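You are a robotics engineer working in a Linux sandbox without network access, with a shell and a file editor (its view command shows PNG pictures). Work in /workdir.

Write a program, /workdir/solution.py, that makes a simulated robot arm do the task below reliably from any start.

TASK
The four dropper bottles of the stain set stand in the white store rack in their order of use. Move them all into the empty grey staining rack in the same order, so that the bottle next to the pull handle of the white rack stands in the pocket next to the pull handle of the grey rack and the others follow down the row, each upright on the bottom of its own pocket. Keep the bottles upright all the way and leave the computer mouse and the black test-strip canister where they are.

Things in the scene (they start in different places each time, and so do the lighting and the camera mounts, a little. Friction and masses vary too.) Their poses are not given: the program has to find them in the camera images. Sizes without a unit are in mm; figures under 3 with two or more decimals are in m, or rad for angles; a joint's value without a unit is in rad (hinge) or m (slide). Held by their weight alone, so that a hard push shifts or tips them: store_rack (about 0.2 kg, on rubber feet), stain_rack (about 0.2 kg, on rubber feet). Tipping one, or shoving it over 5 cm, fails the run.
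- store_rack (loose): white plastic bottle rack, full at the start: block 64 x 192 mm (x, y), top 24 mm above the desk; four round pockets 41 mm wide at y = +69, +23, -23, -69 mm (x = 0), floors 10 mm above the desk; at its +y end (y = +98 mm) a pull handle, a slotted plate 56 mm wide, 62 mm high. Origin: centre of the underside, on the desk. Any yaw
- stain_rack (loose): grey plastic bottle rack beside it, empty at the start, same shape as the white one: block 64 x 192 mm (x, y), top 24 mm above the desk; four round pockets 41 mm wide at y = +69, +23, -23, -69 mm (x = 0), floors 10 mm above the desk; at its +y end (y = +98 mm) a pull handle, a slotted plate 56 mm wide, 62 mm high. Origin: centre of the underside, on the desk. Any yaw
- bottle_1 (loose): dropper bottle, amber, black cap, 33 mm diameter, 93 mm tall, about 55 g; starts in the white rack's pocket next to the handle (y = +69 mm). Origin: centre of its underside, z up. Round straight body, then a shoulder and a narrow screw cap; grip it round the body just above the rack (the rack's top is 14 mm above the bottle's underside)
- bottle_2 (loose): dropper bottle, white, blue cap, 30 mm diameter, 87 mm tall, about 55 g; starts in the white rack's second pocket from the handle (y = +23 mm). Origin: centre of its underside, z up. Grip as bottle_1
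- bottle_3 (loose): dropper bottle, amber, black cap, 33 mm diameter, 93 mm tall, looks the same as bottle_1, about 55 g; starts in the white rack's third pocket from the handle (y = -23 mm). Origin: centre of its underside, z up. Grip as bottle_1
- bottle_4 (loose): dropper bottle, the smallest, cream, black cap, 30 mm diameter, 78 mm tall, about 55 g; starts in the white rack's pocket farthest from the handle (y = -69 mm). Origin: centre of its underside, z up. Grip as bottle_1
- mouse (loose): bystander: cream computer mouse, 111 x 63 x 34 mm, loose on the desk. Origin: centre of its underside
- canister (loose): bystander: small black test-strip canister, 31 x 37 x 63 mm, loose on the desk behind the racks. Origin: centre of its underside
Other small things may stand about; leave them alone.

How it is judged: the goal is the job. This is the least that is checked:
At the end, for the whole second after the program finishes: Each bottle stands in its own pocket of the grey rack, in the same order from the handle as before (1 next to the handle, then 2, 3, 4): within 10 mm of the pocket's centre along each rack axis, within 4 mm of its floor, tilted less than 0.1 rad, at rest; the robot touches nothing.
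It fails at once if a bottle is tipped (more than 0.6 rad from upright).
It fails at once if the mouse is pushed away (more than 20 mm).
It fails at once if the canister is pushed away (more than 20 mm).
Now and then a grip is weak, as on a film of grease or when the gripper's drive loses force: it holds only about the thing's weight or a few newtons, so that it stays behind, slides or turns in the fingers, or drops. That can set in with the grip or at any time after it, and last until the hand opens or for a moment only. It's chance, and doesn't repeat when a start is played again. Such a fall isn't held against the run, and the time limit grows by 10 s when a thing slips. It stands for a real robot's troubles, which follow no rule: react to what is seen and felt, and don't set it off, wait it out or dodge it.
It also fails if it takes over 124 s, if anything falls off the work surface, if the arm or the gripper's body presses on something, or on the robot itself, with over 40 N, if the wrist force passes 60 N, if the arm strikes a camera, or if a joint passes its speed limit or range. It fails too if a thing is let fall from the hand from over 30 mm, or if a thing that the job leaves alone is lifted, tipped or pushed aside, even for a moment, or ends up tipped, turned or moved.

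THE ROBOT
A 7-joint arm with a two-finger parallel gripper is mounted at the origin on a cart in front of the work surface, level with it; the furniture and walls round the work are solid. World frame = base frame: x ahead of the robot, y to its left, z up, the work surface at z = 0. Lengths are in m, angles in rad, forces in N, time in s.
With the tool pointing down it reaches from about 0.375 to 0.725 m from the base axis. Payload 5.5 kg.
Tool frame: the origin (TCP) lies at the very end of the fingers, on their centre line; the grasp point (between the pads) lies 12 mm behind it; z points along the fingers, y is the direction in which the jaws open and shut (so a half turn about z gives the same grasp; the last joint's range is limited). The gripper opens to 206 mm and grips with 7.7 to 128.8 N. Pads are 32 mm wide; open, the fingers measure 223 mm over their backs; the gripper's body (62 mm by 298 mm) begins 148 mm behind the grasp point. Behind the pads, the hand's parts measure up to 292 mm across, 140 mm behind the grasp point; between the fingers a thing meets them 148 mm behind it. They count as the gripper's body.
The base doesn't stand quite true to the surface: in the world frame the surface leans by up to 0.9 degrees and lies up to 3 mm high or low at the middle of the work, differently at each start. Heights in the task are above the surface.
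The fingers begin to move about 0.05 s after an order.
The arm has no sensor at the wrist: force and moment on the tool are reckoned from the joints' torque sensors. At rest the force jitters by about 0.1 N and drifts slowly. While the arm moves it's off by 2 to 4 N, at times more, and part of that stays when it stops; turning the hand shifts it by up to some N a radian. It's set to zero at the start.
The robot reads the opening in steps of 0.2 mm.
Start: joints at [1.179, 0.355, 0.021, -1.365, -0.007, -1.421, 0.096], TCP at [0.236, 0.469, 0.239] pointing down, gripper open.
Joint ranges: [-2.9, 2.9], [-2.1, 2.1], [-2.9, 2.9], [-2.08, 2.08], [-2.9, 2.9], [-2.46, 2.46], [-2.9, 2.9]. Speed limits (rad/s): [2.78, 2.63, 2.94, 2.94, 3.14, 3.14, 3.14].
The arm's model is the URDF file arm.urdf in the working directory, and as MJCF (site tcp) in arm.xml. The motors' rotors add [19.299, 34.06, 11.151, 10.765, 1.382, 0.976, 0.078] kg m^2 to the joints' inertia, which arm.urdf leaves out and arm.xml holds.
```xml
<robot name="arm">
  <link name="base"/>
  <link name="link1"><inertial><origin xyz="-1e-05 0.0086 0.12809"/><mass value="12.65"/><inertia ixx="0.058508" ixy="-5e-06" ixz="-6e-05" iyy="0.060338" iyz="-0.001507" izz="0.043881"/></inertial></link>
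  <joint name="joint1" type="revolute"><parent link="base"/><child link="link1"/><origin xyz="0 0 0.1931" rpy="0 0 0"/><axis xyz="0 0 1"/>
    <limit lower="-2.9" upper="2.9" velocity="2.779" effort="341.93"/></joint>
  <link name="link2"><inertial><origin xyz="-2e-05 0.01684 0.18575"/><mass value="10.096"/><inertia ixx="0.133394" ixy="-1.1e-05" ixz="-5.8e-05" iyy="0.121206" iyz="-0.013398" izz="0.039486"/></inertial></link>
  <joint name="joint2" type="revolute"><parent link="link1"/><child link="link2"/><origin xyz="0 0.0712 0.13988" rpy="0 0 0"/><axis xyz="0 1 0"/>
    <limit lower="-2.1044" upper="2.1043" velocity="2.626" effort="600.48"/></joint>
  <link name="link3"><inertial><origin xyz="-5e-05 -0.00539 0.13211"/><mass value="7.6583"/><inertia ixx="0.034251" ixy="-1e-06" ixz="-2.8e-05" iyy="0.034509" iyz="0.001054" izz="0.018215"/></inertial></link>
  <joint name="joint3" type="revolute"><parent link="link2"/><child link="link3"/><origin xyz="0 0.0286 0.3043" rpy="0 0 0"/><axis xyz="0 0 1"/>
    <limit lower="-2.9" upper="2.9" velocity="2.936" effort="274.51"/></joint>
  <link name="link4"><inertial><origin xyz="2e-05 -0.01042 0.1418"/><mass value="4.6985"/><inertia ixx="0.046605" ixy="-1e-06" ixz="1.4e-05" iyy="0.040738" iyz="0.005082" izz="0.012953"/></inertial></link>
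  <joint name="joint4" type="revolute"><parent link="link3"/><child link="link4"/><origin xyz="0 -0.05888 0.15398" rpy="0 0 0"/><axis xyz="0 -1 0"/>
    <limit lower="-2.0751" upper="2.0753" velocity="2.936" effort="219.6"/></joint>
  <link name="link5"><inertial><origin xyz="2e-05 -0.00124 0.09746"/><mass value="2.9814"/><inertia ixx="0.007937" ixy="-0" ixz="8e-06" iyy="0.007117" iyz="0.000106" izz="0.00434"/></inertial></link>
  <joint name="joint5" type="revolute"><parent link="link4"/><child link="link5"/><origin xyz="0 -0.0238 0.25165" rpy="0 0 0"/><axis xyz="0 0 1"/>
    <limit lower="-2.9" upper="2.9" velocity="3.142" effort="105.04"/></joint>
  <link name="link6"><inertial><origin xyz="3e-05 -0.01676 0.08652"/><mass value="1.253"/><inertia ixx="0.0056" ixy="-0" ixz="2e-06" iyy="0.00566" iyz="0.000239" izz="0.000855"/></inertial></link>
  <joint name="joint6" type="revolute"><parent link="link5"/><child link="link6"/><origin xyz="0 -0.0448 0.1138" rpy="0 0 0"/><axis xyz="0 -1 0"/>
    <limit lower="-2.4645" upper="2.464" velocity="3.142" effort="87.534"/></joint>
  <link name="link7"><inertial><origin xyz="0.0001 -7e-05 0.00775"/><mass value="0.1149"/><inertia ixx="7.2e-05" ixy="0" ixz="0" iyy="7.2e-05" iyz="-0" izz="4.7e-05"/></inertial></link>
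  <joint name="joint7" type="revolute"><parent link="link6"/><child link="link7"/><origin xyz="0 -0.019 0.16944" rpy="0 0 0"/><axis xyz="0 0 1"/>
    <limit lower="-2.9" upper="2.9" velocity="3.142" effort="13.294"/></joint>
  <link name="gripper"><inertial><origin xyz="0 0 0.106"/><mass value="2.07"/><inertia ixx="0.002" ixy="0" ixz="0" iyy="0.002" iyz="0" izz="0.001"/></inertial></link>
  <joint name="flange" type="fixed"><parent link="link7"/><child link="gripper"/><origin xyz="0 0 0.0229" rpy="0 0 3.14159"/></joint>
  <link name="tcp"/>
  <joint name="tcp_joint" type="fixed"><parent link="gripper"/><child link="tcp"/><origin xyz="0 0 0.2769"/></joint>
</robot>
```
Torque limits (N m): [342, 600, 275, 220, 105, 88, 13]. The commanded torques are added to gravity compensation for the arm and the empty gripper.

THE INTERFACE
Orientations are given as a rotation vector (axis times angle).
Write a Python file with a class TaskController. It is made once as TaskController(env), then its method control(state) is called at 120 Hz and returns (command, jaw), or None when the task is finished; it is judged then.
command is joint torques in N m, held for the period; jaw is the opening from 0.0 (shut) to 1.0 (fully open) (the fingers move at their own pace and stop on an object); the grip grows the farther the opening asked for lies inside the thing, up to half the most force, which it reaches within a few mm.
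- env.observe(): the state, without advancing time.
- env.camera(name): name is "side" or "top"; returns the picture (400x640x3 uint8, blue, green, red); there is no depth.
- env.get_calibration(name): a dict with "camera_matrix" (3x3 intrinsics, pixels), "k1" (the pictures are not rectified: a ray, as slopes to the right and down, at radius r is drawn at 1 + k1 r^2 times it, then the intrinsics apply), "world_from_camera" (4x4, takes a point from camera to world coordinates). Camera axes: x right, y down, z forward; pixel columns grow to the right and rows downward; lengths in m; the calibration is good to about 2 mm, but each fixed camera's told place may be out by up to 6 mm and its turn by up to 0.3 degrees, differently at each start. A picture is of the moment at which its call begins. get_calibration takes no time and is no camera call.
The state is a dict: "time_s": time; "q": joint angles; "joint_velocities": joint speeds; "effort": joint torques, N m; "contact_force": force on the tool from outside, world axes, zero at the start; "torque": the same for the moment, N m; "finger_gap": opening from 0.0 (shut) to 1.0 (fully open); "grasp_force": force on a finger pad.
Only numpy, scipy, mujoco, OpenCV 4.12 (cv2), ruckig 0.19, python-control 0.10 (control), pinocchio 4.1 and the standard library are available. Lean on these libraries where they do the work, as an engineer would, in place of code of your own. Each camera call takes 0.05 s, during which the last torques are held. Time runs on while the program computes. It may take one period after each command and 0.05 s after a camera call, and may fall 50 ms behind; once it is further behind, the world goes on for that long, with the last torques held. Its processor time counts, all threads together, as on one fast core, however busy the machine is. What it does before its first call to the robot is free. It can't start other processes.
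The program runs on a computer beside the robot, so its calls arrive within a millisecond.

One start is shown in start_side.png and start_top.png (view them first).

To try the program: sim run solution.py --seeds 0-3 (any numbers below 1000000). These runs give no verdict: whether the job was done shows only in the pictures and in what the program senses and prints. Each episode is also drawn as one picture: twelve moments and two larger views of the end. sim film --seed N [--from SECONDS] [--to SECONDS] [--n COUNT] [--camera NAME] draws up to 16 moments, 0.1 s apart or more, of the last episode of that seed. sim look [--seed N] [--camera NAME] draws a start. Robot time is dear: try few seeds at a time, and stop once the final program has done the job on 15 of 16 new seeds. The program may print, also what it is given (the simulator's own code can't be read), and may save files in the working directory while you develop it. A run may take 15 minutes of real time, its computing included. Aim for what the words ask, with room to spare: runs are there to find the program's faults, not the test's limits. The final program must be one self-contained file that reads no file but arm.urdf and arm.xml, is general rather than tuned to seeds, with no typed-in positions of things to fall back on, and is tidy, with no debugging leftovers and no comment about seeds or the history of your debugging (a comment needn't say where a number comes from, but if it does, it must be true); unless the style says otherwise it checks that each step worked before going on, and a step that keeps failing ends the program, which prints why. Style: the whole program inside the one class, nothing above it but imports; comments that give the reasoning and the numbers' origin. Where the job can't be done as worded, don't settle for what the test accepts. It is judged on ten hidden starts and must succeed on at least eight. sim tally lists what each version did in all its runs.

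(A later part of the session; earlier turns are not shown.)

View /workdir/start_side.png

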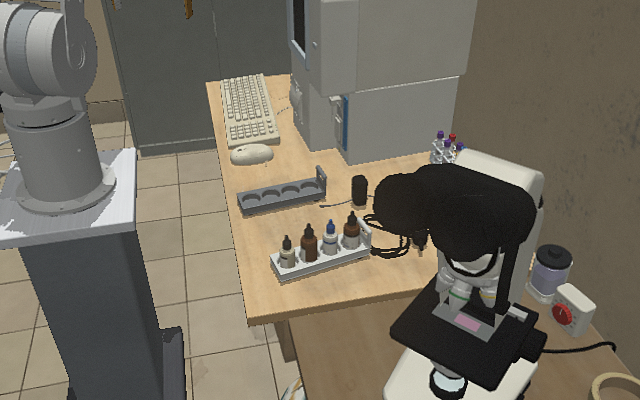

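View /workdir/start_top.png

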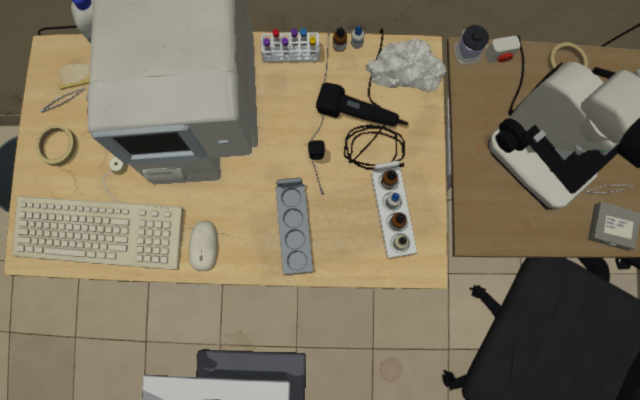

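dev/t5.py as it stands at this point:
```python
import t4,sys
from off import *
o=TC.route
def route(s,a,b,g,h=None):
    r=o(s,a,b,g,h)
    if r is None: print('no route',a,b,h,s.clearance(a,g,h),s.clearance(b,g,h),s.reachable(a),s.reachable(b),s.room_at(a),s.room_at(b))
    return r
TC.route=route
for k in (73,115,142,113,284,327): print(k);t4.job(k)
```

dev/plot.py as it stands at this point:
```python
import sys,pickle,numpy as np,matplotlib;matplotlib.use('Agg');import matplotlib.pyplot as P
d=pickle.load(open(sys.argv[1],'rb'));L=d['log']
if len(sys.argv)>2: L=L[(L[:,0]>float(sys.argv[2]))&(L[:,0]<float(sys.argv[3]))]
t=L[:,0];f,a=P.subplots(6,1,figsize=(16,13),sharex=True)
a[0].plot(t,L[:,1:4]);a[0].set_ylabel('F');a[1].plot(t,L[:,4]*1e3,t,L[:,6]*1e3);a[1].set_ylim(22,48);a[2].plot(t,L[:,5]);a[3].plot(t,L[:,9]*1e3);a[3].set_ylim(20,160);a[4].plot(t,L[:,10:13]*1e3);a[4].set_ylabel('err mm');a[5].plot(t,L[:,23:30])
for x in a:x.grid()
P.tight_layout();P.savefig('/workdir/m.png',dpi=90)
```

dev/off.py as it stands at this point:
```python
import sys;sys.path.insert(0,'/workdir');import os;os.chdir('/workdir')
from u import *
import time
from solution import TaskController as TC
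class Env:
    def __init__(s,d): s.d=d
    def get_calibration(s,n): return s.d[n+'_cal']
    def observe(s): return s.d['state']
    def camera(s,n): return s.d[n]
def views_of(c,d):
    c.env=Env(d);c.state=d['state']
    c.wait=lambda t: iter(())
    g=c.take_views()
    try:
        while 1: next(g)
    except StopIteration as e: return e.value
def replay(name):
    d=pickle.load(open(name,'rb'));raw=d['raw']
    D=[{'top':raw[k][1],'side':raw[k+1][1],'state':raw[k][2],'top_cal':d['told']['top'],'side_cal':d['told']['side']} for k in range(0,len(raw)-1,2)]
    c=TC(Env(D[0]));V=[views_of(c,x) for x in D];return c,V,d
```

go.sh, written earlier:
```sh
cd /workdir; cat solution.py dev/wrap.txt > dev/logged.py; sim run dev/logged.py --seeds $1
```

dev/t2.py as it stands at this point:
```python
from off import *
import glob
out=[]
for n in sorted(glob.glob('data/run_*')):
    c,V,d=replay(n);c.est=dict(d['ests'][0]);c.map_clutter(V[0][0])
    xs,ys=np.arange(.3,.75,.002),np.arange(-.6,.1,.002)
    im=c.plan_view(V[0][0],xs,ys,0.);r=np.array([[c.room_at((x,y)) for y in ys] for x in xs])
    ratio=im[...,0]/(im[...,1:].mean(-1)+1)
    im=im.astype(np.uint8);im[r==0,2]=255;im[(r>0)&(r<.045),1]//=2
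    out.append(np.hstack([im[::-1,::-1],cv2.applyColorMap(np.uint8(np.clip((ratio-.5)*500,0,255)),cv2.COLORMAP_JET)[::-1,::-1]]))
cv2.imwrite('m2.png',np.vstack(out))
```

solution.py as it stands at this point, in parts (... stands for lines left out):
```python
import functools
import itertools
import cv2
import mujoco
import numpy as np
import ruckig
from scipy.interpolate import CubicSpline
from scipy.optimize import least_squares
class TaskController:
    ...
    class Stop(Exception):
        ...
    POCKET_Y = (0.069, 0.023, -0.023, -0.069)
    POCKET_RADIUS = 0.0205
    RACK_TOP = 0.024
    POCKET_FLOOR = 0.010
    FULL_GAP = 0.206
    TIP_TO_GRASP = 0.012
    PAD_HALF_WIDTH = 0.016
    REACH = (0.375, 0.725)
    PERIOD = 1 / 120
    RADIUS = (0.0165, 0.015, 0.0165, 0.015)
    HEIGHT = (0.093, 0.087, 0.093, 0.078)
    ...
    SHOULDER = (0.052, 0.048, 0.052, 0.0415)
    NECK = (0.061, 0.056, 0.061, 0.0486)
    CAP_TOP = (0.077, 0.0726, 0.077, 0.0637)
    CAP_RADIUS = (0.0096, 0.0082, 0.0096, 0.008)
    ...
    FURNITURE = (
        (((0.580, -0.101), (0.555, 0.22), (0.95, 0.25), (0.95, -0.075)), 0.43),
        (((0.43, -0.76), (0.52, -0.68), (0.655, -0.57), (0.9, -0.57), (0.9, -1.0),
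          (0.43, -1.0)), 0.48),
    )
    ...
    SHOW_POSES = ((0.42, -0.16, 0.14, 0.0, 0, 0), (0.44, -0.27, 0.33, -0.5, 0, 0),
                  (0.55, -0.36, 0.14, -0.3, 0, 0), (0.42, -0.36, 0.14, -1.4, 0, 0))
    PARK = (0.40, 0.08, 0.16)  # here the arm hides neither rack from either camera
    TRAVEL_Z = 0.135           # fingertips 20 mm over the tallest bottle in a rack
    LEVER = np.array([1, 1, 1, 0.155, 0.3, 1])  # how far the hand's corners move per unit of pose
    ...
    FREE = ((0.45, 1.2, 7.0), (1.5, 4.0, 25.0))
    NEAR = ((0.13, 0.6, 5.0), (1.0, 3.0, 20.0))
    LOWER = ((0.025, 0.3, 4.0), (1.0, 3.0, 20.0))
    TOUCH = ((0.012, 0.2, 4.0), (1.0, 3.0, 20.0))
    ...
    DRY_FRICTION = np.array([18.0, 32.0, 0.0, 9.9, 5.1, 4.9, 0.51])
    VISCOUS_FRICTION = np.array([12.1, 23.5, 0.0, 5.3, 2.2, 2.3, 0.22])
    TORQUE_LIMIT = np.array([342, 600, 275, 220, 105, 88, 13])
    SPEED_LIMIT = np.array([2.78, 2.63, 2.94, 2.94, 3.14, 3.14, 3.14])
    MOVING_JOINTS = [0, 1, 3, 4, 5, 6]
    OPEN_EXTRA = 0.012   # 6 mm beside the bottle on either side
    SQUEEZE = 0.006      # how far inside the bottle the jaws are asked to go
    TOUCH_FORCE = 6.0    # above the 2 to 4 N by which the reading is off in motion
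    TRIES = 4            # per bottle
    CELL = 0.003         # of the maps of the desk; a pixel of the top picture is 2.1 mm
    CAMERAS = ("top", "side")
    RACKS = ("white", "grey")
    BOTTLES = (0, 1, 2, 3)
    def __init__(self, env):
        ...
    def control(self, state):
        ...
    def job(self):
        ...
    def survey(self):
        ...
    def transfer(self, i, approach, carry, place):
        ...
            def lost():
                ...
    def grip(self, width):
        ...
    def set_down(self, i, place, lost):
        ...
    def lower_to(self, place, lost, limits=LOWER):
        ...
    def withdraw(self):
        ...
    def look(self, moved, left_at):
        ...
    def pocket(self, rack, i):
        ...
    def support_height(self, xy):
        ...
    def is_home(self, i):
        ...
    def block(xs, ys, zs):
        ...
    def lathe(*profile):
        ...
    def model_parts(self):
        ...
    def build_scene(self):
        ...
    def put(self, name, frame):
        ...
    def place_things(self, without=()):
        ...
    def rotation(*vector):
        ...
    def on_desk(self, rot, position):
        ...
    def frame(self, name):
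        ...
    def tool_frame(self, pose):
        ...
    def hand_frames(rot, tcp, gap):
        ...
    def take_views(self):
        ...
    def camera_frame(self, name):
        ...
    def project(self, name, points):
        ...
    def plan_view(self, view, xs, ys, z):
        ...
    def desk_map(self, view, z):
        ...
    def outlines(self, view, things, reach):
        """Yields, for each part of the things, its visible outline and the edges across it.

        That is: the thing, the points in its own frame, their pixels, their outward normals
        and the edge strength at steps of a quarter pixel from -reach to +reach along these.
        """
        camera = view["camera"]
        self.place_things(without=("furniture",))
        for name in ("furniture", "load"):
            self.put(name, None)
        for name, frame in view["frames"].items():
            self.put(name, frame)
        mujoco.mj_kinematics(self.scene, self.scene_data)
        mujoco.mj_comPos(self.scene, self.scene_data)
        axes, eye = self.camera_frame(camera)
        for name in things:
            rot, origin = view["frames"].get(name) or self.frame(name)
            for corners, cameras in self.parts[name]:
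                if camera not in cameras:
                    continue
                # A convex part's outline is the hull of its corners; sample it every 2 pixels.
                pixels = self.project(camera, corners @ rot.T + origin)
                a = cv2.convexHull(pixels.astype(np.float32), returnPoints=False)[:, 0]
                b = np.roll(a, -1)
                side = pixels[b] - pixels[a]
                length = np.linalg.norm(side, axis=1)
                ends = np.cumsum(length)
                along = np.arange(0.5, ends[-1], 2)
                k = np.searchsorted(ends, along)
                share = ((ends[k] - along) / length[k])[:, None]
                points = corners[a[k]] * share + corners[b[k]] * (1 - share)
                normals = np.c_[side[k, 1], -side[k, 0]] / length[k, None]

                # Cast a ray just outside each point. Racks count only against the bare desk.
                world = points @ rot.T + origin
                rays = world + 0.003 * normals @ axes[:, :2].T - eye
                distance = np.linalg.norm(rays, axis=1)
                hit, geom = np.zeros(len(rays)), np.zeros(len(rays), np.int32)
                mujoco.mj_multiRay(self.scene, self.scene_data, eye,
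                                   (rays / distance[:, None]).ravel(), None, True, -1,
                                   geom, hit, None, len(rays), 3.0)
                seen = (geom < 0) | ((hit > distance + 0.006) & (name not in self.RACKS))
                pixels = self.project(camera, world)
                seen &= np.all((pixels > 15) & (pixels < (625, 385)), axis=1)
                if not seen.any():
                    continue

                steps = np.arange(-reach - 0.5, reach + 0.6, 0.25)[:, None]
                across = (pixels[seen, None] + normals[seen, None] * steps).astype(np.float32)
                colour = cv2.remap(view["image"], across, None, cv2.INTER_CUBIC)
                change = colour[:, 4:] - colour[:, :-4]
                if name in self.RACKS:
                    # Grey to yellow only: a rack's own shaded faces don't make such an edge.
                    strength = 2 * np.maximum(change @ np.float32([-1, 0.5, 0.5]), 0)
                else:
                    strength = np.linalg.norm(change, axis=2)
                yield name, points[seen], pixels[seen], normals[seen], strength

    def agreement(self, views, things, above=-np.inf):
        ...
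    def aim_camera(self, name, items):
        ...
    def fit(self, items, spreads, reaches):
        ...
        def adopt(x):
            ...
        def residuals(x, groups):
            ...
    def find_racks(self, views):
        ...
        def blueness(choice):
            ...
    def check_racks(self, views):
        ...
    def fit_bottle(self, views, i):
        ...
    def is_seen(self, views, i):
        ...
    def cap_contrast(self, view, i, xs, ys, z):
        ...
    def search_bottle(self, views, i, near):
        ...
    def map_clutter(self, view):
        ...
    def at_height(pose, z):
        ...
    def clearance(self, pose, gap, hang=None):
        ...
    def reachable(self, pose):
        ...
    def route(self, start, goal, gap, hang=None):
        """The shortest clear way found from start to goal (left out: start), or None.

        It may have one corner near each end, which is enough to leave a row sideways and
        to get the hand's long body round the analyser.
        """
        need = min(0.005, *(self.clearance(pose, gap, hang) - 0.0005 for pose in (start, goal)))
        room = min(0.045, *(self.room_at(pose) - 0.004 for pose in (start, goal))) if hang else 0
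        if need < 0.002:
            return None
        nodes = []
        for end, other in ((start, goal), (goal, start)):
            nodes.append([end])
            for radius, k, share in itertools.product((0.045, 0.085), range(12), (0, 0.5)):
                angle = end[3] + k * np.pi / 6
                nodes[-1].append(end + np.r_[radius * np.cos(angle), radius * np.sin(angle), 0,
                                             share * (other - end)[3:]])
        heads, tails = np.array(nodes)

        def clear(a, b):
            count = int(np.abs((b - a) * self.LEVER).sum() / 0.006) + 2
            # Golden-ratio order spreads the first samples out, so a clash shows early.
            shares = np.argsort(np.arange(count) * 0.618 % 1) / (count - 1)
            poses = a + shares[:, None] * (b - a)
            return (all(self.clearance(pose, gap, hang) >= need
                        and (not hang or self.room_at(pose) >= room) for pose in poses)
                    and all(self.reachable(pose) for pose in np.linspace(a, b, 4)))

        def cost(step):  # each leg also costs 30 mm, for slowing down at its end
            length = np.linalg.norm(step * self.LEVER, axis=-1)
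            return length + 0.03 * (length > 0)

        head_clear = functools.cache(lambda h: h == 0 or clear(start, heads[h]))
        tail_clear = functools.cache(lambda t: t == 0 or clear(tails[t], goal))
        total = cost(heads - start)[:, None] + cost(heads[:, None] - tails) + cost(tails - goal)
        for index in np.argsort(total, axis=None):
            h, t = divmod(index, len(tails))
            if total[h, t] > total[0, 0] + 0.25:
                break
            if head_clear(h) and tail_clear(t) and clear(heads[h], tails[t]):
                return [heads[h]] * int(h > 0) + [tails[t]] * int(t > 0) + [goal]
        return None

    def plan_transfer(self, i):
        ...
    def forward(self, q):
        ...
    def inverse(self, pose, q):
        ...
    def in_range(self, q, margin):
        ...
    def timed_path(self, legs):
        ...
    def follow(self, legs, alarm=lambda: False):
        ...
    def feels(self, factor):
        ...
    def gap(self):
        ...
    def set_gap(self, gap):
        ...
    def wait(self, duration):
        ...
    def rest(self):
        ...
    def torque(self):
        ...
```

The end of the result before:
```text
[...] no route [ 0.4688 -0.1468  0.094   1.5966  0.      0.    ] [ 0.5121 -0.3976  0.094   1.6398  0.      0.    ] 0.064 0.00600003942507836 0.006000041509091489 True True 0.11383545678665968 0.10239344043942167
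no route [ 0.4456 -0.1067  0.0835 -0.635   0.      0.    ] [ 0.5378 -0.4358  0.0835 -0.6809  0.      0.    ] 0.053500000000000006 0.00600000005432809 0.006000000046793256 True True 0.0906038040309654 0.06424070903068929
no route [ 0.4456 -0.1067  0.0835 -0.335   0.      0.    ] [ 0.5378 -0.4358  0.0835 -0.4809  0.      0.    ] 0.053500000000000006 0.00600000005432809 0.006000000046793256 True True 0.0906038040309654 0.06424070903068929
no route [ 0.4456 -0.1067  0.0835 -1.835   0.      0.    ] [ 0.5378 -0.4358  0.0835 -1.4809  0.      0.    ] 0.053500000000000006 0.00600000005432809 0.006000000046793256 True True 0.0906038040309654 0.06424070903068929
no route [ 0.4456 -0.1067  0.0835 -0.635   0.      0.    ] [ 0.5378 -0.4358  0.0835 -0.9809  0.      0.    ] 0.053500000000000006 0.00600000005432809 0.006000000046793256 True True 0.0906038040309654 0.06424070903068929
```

```bash
cd /workdir; sed -i 's/itertools.product((0.045, 0.085), range(12)/itertools.product((0.045, 0.085, 0.14), range(12)/' solution.py; cd dev;  OPENBLAS_NUM_THREADS=1 python3 t5.py | grep -c FAIL; bash go.sh 12-19 | grep -v 'drawn\|Seen'
```

```text
0
seed 12: ran (53.34 s, 1.97 s of it while the program computed)
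  peaks (forces smoothed over 0.04 s; joint_speed as a share of its limit): {'wrist_N': 14.64, 'joint_speed': 0.7}
  printed:
    data/run_3197633053.pkl
    t=6.8 W [ 0.472 -0.167  4.519] G [ 0.502 -0.378  3.564] desk [-4.9 -7.6 -6.9]
    t=7.8 b1 tilt 0.00 shift -5 dyaw -0.97 z 0.094 gap 31.9 F 64.4 | early -0.3 Fz 15.2 | in grey [-1.  -1.5 -0.2] racks moved [0.0, 0.1]
    t=20.3 b2 tilt 0.00 shift 0 dyaw -0.53 z 0.090 gap 28.7 F 64.4 | early -0.3 Fz 17.9 | in grey [-0.2 -1.1 -0.4] racks moved [0.0, 0.0]
    t=31.7 b3 tilt 0.00 shift 0 dyaw 0.02 z 0.094 gap 31.5 F 64.4 | early -0.1 Fz 19.8 | in grey [-1.  -0.7  0.2] racks moved [0.0, 0.1]
    t=42.2 b4 tilt 0.00 shift 0 dyaw -0.02 z 0.084 gap 28.5 F 64.4 | early -0.1 Fz 21.3 | in grey [-0.5 -0.3 -1.1] racks moved [0.1, 0.1]
seed 13: ran (59.18 s, 2.21 s of it while the program computed)
  peaks (forces smoothed over 0.04 s; joint_speed as a share of its limit): {'wrist_N': 14.89, 'joint_speed': 0.64}
  printed:
    data/run_3197855966.pkl
    t=6.8 W [ 0.47  -0.159  5.034] G [ 0.517 -0.38   2.859] desk [1.9 3.8 2.8]
    Bottle 1 slipped out of the fingers.
    t=7.7 b1 tilt 0.00 shift 0 dyaw 0.92 z 0.094 gap 31.9 F 64.4 WEAK 10.74-11.43 of 10.74-11.43 minF 0.0 | in grey [  51.7 -304.9    0.8] racks moved [0.0, 0.1]
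    t=13.9 b1 tilt 0.00 shift 0 dyaw 0.92 z 0.094 gap 31.7 F 64.3 | early -0.1 Fz 13.9 | in grey [-0.2 -0.8  1. ] racks moved [0.1, 0.0]
    t=25.8 b2 tilt 0.00 shift 0 dyaw 0.13 z 0.090 gap 28.7 F 64.4 | early -0.4 Fz 17.3 | in grey [-0.5 -1.   0.5] racks moved [0.1, 0.0]
    t=37.2 b3 tilt 0.00 shift 0 dyaw -0.05 z 0.094 gap 31.7 F 64.4 | early -0.7 Fz 17.3 | in grey [ 0.1 -0.3  0.4] racks moved [0.1, 0.1]
    t=47.8 b4 tilt 0.00 shift 0 dyaw -0.01 z 0.084 gap 28.5 F 64.4 | early -1.1 Fz 17.8 | in grey [ 0.2 -0.  -0.9] racks moved [0.0, 0.0]
seed 14: ran (53.88 s, 1.87 s of it while the program computed)
  peaks (forces smoothed over 0.04 s; joint_speed as a share of its limit): {'wrist_N': 18.43, 'joint_speed': 0.7}
  printed:
    data/run_3197804440.pkl
    t=6.8 W [ 0.475 -0.163  2.515] G [ 0.516 -0.386  1.063] desk [-1.8 -4.1 -1.9]
    t=7.7 b1 tilt 0.00 shift 0 dyaw -1.39 z 0.094 gap 31.7 F 64.4 | early 0.0 Fz 20.0 | in grey [0.1 0.2 0.3] racks moved [0.0, 0.1]
    t=19.3 b2 tilt 0.00 shift 0 dyaw -0.57 z 0.090 gap 28.9 F 64.4 | early 0.2 Fz 20.0 | in grey [ 0.4  0.6 -0.6] racks moved [0.0, 0.1]
    t=30.1 b3 tilt 0.00 shift 0 dyaw -0.25 z 0.094 gap 31.9 F 64.4 | early 0.4 Fz 15.7 | in grey [0.8 0.5 0.6] racks moved [0.1, 0.0]
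    t=41.2 b4 tilt 0.00 shift 0 dyaw -0.03 z 0.084 gap 28.5 F 64.4 | early 2.2 Fz 20.4 WEAK 44.57-44.67 of 44.05-49.27 minF 6.3 | in grey [ 1.1  0.1 -0.7] racks moved [0.1, 0.0]
seed 15: ran (52.18 s, 2.09 s of it while the program computed)
  peaks (forces smoothed over 0.04 s; joint_speed as a share of its limit): {'wrist_N': 16.72, 'joint_speed': 0.46}
  printed:
    data/run_3197621549.pkl
    t=6.8 W [ 0.512 -0.38   3.672] G [ 0.475 -0.167  5.012] desk [-2.4  7.3 -0.9]
    t=7.8 b1 tilt 0.00 shift 0 dyaw 1.32 z 0.094 gap 31.9 F 64.4 | early 0.9 Fz 18.9 | in grey [-0.7 -0.2 -0.2] racks moved [0.0, 0.1]
    t=19.1 b2 tilt 0.00 shift 0 dyaw 0.64 z 0.090 gap 28.7 F 64.4 | early 0.7 Fz 21.9 | in grey [-0.6 -0.4  0.5] racks moved [0.0, 0.0]
    t=30.4 b3 tilt 0.00 shift 0 dyaw 0.25 z 0.094 gap 31.5 F 64.4 | early 0.4 Fz 17.2 | in grey [-0.6  0.6  0.8] racks moved [0.1, 0.0]
    t=41.2 b4 tilt 0.00 shift 0 dyaw -0.04 z 0.084 gap 28.5 F 64.4 | early 0.2 Fz 21.7 | in grey [-0.6  0.2 -0.6] racks moved [0.1, 0.0]
seed 16: ran (52.99 s, 2.02 s of it while the program computed)
  peaks (forces smoothed over 0.04 s; joint_speed as a share of its limit): {'wrist_N': 16.47, 'joint_speed': 0.7}
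  printed:
    data/run_3283950281.pkl
    t=6.8 W [ 0.476 -0.17   5.58 ] G [ 0.51  -0.385  1.926] desk [ 1.9 -6.3  2.6]
    t=7.8 b1 tilt 0.00 shift 0 dyaw -0.42 z 0.094 gap 31.7 F 64.4 | early -0.2 Fz 18.1 | in grey [ 0.7 -0.5  0.6] racks moved [0.2, 0.1]
    t=19.6 b2 tilt 0.00 shift 0 dyaw 0.02 z 0.090 gap 28.5 F 64.4 | early -0.2 Fz 16.2 | in grey [ 1.   0.3 -0.6] racks moved [0.0, 0.1]
    t=30.7 b3 tilt 0.00 shift 0 dyaw -0.03 z 0.094 gap 31.7 F 64.4 | early -0.2 Fz 18.5 | in grey [ 0.9 -0.3  0.4] racks moved [0.0, 0.0]
    t=41.4 b4 tilt 0.00 shift 0 dyaw 0.01 z 0.084 gap 28.5 F 64.4 | early -0.2 Fz 14.9 | in grey [ 0.5 -0.3 -0.7] racks moved [0.0, 0.0]
seed 17: ran (54.58 s, 1.97 s of it while the program computed)
  peaks (forces smoothed over 0.04 s; joint_speed as a share of its limit): {'wrist_N': 16.94, 'joint_speed': 0.45}
  printed:
    data/run_3288491246.pkl
    t=6.8 W [ 0.516 -0.388  5.706] G [ 0.471 -0.165  0.399] desk [2.6 6.1 3.3]
    t=7.7 b1 tilt 0.12 shift 9 dyaw 0.32 z 0.094 gap 31.9 F 64.4 | early 0.4 Fz 17.1 | in grey [-0.1  0.2  0.8] racks moved [0.1, 0.1]
    t=18.5 b2 tilt 0.00 shift 0 dyaw 0.01 z 0.090 gap 28.5 F 64.4 | early 0.6 Fz 19.6 | in grey [-0.1 -0.5  0.8] racks moved [0.1, 0.1]
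    t=30.1 b3 tilt 0.00 shift 0 dyaw 0.01 z 0.094 gap 31.7 F 64.4 | early 0.8 Fz 20.5 | in grey [-0.4 -0.4  1.4] racks moved [0.1, 0.0]
    t=41.9 b4 tilt 0.00 shift 0 dyaw 0.02 z 0.084 gap 28.5 F 64.4 | early 1.1 Fz 16.2 | in grey [-0.2 -0.2  0.1] racks moved [0.1, 0.1]
seed 18: ran (57.68 s, 2.17 s of it while the program computed)
  peaks (forces smoothed over 0.04 s; joint_speed as a share of its limit): {'wrist_N': 28.77, 'joint_speed': 0.51}
  printed:
    data/run_3300087327.pkl
    t=6.8 W [ 0.479 -0.163  3.914] G [ 0.506 -0.382  0.187] desk [-0.6 11.3 -6.9]
    t=7.7 b1 tilt 0.00 shift 0 dyaw -0.39 z 0.094 gap 31.3 F 64.4 | early 0.4 Fz 20.1 | in grey [0.1 0.4 1.5] racks moved [0.1, 0.0]
    t=19.0 b2 tilt 0.00 shift 0 dyaw 0.03 z 0.090 gap 28.9 F 64.4 | early 1.4 Fz 15.7 | in grey [0.1 1.7 1. ] racks moved [0.0, 0.1]
    t=31.3 b3 tilt 0.00 shift 0 dyaw -0.26 z 0.094 gap 31.9 F 64.4 | early 2.1 Fz 32.3 | in grey [0.1 1.  2.5] racks moved [0.0, 0.0]
    t=44.0 b4 tilt 0.00 shift 0 dyaw -0.05 z 0.084 gap 28.5 F 64.4 | early 2.9 Fz 32.1 | in grey [0.1 1.1 0.3] racks moved [0.1, 0.0]
seed 19: ran (56.9 s, 2.11 s of it while the program computed)
  peaks (forces smoothed over 0.04 s; joint_speed as a share of its limit): {'wrist_N': 14.83, 'joint_speed': 0.54}
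  printed:
    data/run_3314717235.pkl
    t=6.8 W [ 0.472 -0.161  3.77 ] G [ 0.506 -0.379  6.227] desk [-1.   7.7 -3. ]
    t=7.8 b1 tilt 0.00 shift 0 dyaw -0.64 z 0.094 gap 31.3 F 64.4 | early -0.2 Fz 17.8 | in grey [-0.2 -0.1  1.1] racks moved [0.1, 0.0]
    t=18.8 b2 tilt 0.00 shift 0 dyaw 0.05 z 0.090 gap 28.7 F 64.3 | early -0.1 Fz 15.9 | in grey [-0.4  0.7  0.3] racks moved [0.0, 0.0]
    t=30.7 b3 tilt 0.00 shift 0 dyaw -0.57 z 0.094 gap 31.7 F 64.4 | early 0.0 Fz 19.6 | in grey [0.8 0.7 0.1] racks moved [0.0, 0.1]
    t=43.1 b4 tilt 0.00 shift 0 dyaw 0.01 z 0.084 gap 28.5 F 64.4 | early 0.2 Fz 11.9 | in grey [-0.5  0.2 -1.4] racks moved [0.0, 0.0]
8 run
```

```bash
cd /workdir/dev; export OPENBLAS_NUM_THREADS=1; python3 plot.py ../data/run_3197855966.pkl 9.5 12.5; cat >> off.py <<'E'
def overlay(c,view,things,z=4,size=(200,150)):
    U=[];W=[]
    for name,P,px,n,st in c.outlines(view,things,1.5):
        U.append(px);W.append(px+n*(st.argmax(1)/4-1.5)[:,None])
    U=np.vstack(U);W=np.vstack(W);size=np.array(size);x0,y0=np.clip(((U.min(0)+U.max(0))/2-size/2).astype(int),0,[640,400]-size)
    I=cv2.resize(view['image'][y0:y0+size[1],x0:x0+size[0]].clip(0,255).astype(np.uint8),None,fx=z,fy=z,interpolation=cv2.INTER_CUBIC)
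    for A,col in((W,(0,255,0)),(U,(0,0,255))):
        for v in (A-[x0,y0]+.5)*z: cv2.circle(I,(int(v[0]),int(v[1])),1,col,-1)
    return I
E
python3 -c "
from off import *
c,V,d=replay('data/run_3300087327.pkl');c.est=dict(d['ests'][0]);print(c.est)
a=np.hstack([overlay(c,v,c.RACKS+c.BOTTLES,4,(230,170)) for v in V[0]])
c.est=dict(d['ests'][-1])
b=np.hstack([overlay(c,v,c.RACKS+c.BOTTLES,4,(230,170)) for v in V[-1]])
cv2.imwrite('m2.png',np.vstack([a,b]))
"
```

View /workdir/m.png

View /workdir/m2.png

```text
Traceback (most recent call last):
  File "<string>", line 2, in <module>
    from off import *
  File "/workdir/dev/off.py", line 2, in <module>
    from u import *
ModuleNotFoundError: No module named 'u'
```

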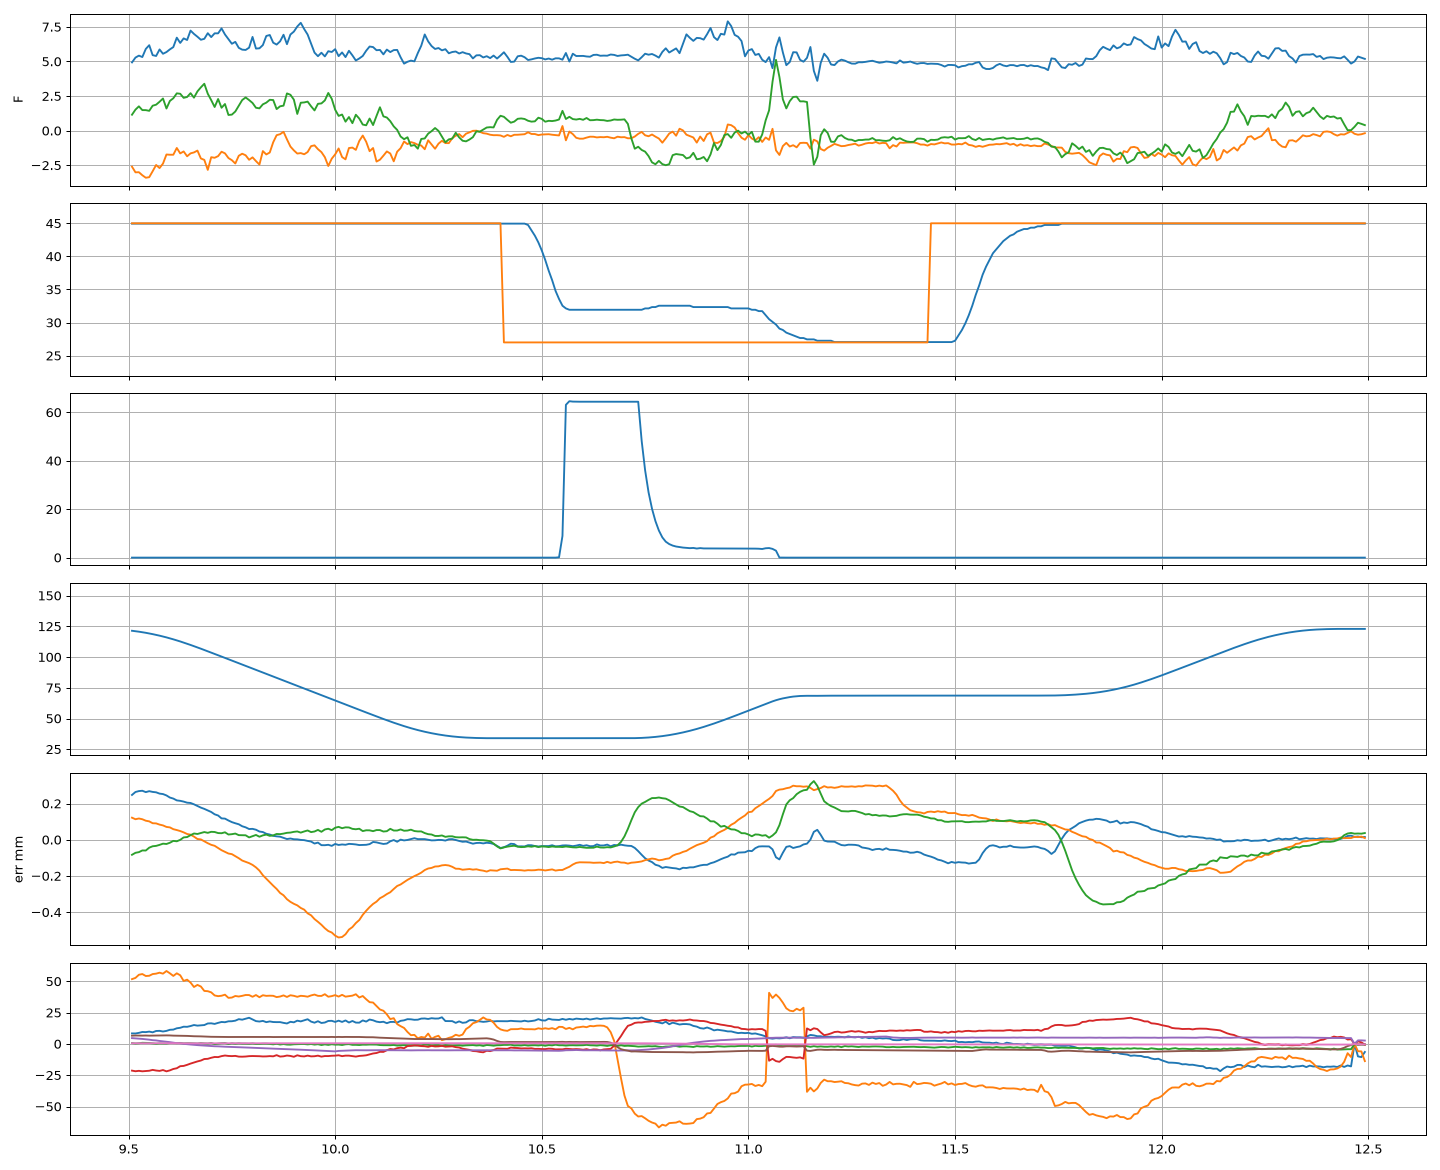

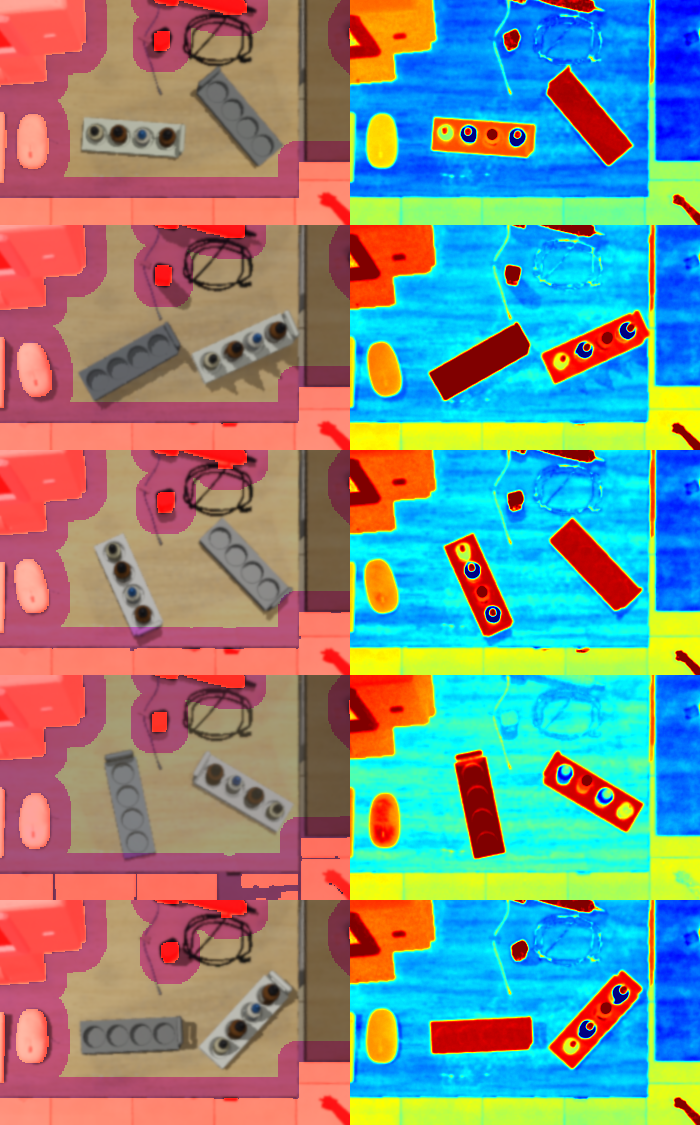

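```bash
cd /workdir/dev; export OPENBLAS_NUM_THREADS=1 PYTHONPATH=/workdir/dev; python3 -c "
from off import *
c,V,d=replay('data/run_3300087327.pkl');c.est=dict(d['ests'][0]);print(c.est)
a=np.hstack([overlay(c,v,c.RACKS+c.BOTTLES,4,(230,170)) for v in V[0]])
c.est=dict(d['ests'][-1])
b=np.hstack([overlay(c,v,c.RACKS+c.BOTTLES,4,(230,170)) for v in V[-1]])
cv2.imwrite('m2.png',np.vstack([a,b]))
"
```

View /workdir/m2.png

```text
Traceback (most recent call last):
  File "<string>", line 2, in <module>
    from off import *
  File "/workdir/dev/off.py", line 2, in <module>
    from u import *
  File "/workdir/dev/u.py", line 1, in <module>
    import cv2,numpy as np,pickle
ModuleNotFoundError: No module named 'cv2'
```

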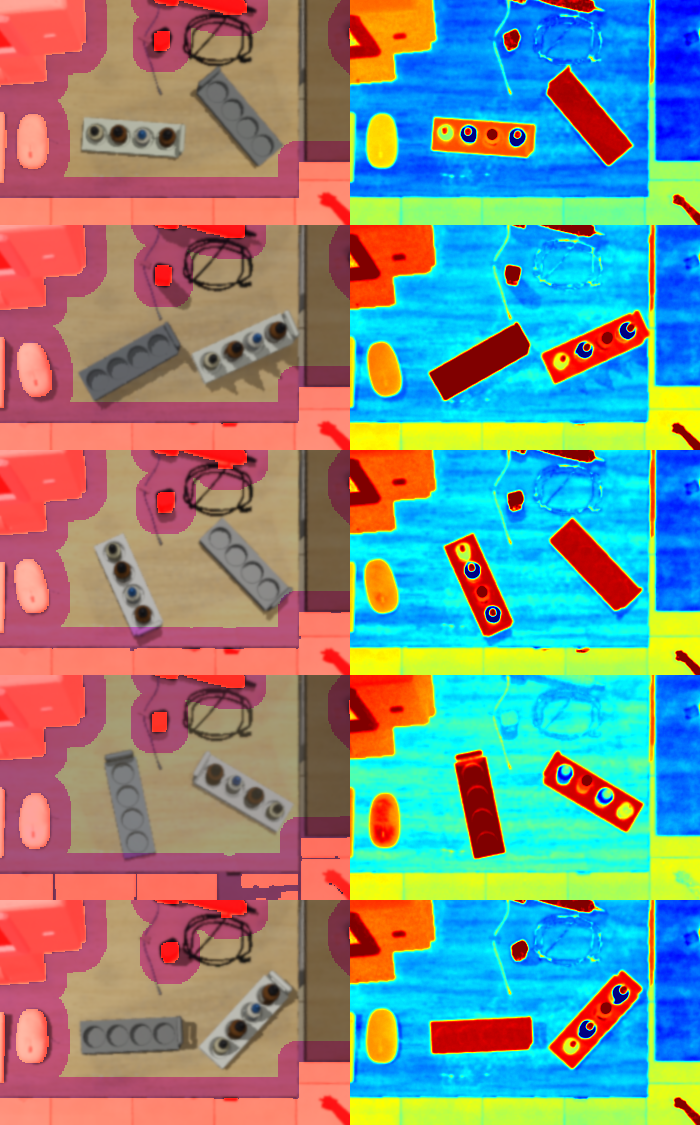

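```bash
cd /workdir/dev; export OPENBLAS_NUM_THREADS=1; cat > t6.py <<'E'
from off import *
c,V,d=replay(sys.argv[1]);c.est=dict(d['ests'][0]);print(c.est)
a=np.hstack([overlay(c,v,c.RACKS+c.BOTTLES,4,(230,170)) for v in V[0]])
c.est=dict(d['ests'][-1])
b=np.hstack([overlay(c,v,c.RACKS+c.BOTTLES,4,(230,170)) for v in V[-1]])
cv2.imwrite('m2.png',np.vstack([a,b]))
E
python3 t6.py data/run_3300087327.pkl
```

View /workdir/m2.png

```text
{'top': array([-0.0034, -0.0008,  0.0043, -0.0037, -0.0009,  0.0012]), 'side': array([ 0.001 , -0.0015, -0.0019, -0.0024, -0.0005, -0.0015]), 'desk': array([-0.0006,  0.0113, -0.0069]), 'white': array([ 0.4795, -0.1631,  3.9144]), 0: array([ 0.5283, -0.2109,  0.0101]), 1: array([ 0.4955, -0.1821,  0.0101]), 2: array([ 0.4634, -0.1466,  0.0101]), 3: array([ 0.4312, -0.1152,  0.0099]), 'grey': array([ 0.5059, -0.382 ,  0.187 ])}
```

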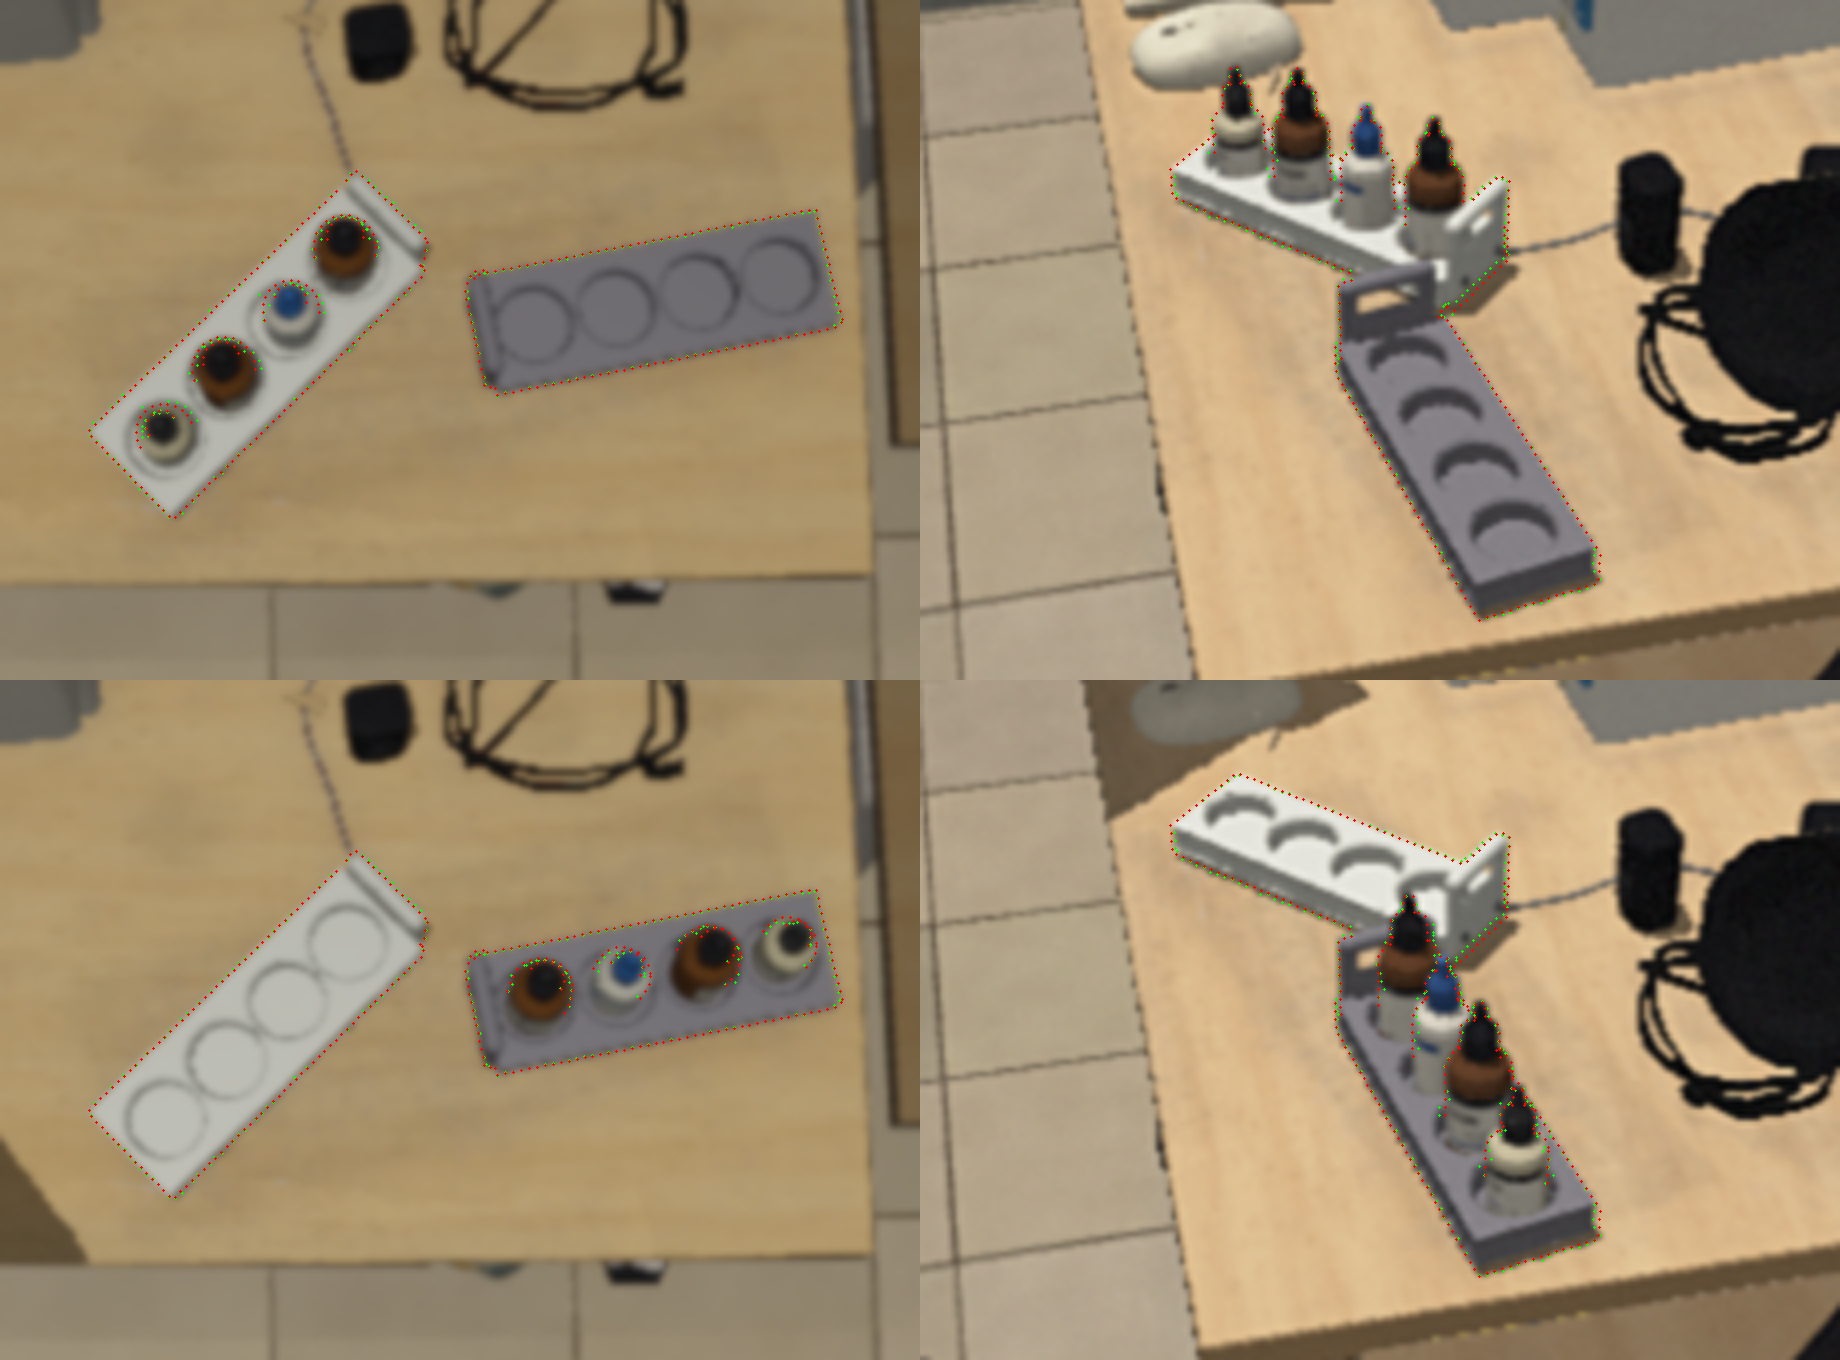

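```bash
cd /workdir/dev; export OPENBLAS_NUM_THREADS=1; cat > ev.py <<'E'
from off import *
import glob,re,itertools
from multiprocessing import Pool
SRC=open('solution.py').read()
def make(var):
    s=SRC
    for a,b in var: assert a in s,a; s=s.replace(a,b)
    ns={};exec(s,ns);return ns['TaskController']
A='''strength = 2 * np.maximum(change @ np.float32([-1, 0.5, 0.5]), 0)'''
RATIO='''yel = (colour @ np.float32([-1, 0.5, 0.5])) / (colour.mean(2) + %d); strength = 300 * np.maximum(yel[:, 4:] - yel[:, :-4], 0)'''
B='''                if not seen.any():'''
NOBOT='''                if name in self.RACKS and camera == "side": seen &= points[:, 2] > 0.008\n'''+B
VARS={'base':[],'ratio1':[(A,RATIO%1)],'ratio40':[(A,RATIO%40)],'nobot':[(B,NOBOT)],'nobot+r40':[(B,NOBOT),(A,RATIO%40)]}
if len(sys.argv)>1: VARS={'base':[]}
def job(a):
    var,n=a;C=make(VARS[var]);_,V,d=replay(n)
    c=C(Env({'state':d['raw'][0][2],'top_cal':d['told']['top'],'side_cal':d['told']['side']}));it=iter(V)
    def tv():
        return next(it)
        yield
    c.take_views=tv;c.follow=lambda l:iter(())
    ag=c.agreement;log=[]
    def agree(v,th,**k): r=ag(v,th,**k);log.append(round(float(r),2));return r
    c.agreement=agree
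    for _ in c.survey(): pass
    L=d['log'];out=[];tr=[e for e in d['ev'] if e[1]=='transfer'];first=list(log)
    for k,e in enumerate(tr):
        t1=tr[k+1][0] if k+1<len(tr) else 999;S=L[(L[:,0]>e[0])&(L[:,0]<t1)];h=np.flatnonzero(S[:,6]<.0301);i=e[2]
        p0,p1=S[h[0],7:10],S[h[-1],7:10];clean=S[h[40]:h[-1],5].min()>55 and e[5][4]==0 and (len(e[5])<6 or e[5][5]==0)
        for _ in c.look(i,p1[:2]): pass
        if clean:
            dz=lambda p:c.on_desk(np.eye(3),np.r_[p[:2],0])[1][2]
            w=c.on_desk(np.eye(3),c.est[i]+[0,0,.024])[1]-p1;yaw=e[5][3]
            out.append([(p1[2]-p0[2])-(dz(p1)-dz(p0)),w[0]*np.sin(yaw)-w[1]*np.cos(yaw),w[0]*np.cos(yaw)+w[1]*np.sin(yaw),c.est[i][2]-.01])
    return np.array(out)*1e3,first,min(log[len(first):])
if __name__=='__main__':
    N=sorted(glob.glob('data/run_*'))
    for var in VARS:
        o=Pool(4).map(job,[(var,n) for n in N]);R=np.vstack([x[0] for x in o])
        print(var,'mean',R.mean(0).round(2),'sd',R.std(0).round(2),'max',abs(R).max(0).round(2),'hand',min(min(x[1][:8]) for x in o),'handle gap',sorted(round(abs(x[1][8]-x[1][9]),2) for x in o)[:4],'min later',min(min(x[1][10:]+[x[2]]) for x in o))
E
time python3 ev.py
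```

```text
base mean [ 0.37 -0.01 -0.31  0.1 ] sd [0.67 0.58 0.53 0.73] max [3.18 1.25 1.77 2.5 ] hand 0.79 handle gap [0.29, 0.37, 0.52, 0.54] min later 0.89
ratio1 mean [ 0.16 -0.06 -0.39 -0.36] sd [0.88 0.68 0.46 0.77] max [2.   1.48 1.87 2.04] hand 0.79 handle gap [0.32, 0.39, 0.52, 0.52] min later 0.37
ratio40 mean [ 0.11 -0.07 -0.38 -0.34] sd [0.86 0.69 0.46 0.77] max [1.91 1.49 1.89 2.08] hand 0.79 handle gap [0.29, 0.4, 0.53, 0.57] min later 0.37
nobot mean [ 0.28  0.04 -0.33  0.04] sd [0.49 0.59 0.57 0.61] max [1.06 1.37 1.96 1.62] hand 0.79 handle gap [0.29, 0.36, 0.52, 0.55] min later 0.9
nobot+r40 mean [ 0.69 -0.02 -0.36  0.25] sd [0.58 0.64 0.52 0.68] max [2.05 1.37 1.93 1.87] hand 0.79 handle gap [0.3, 0.41, 0.53, 0.58] min later 0.37

real	0m30.228s
user	1m35.423s
sys	0m2.699s
```

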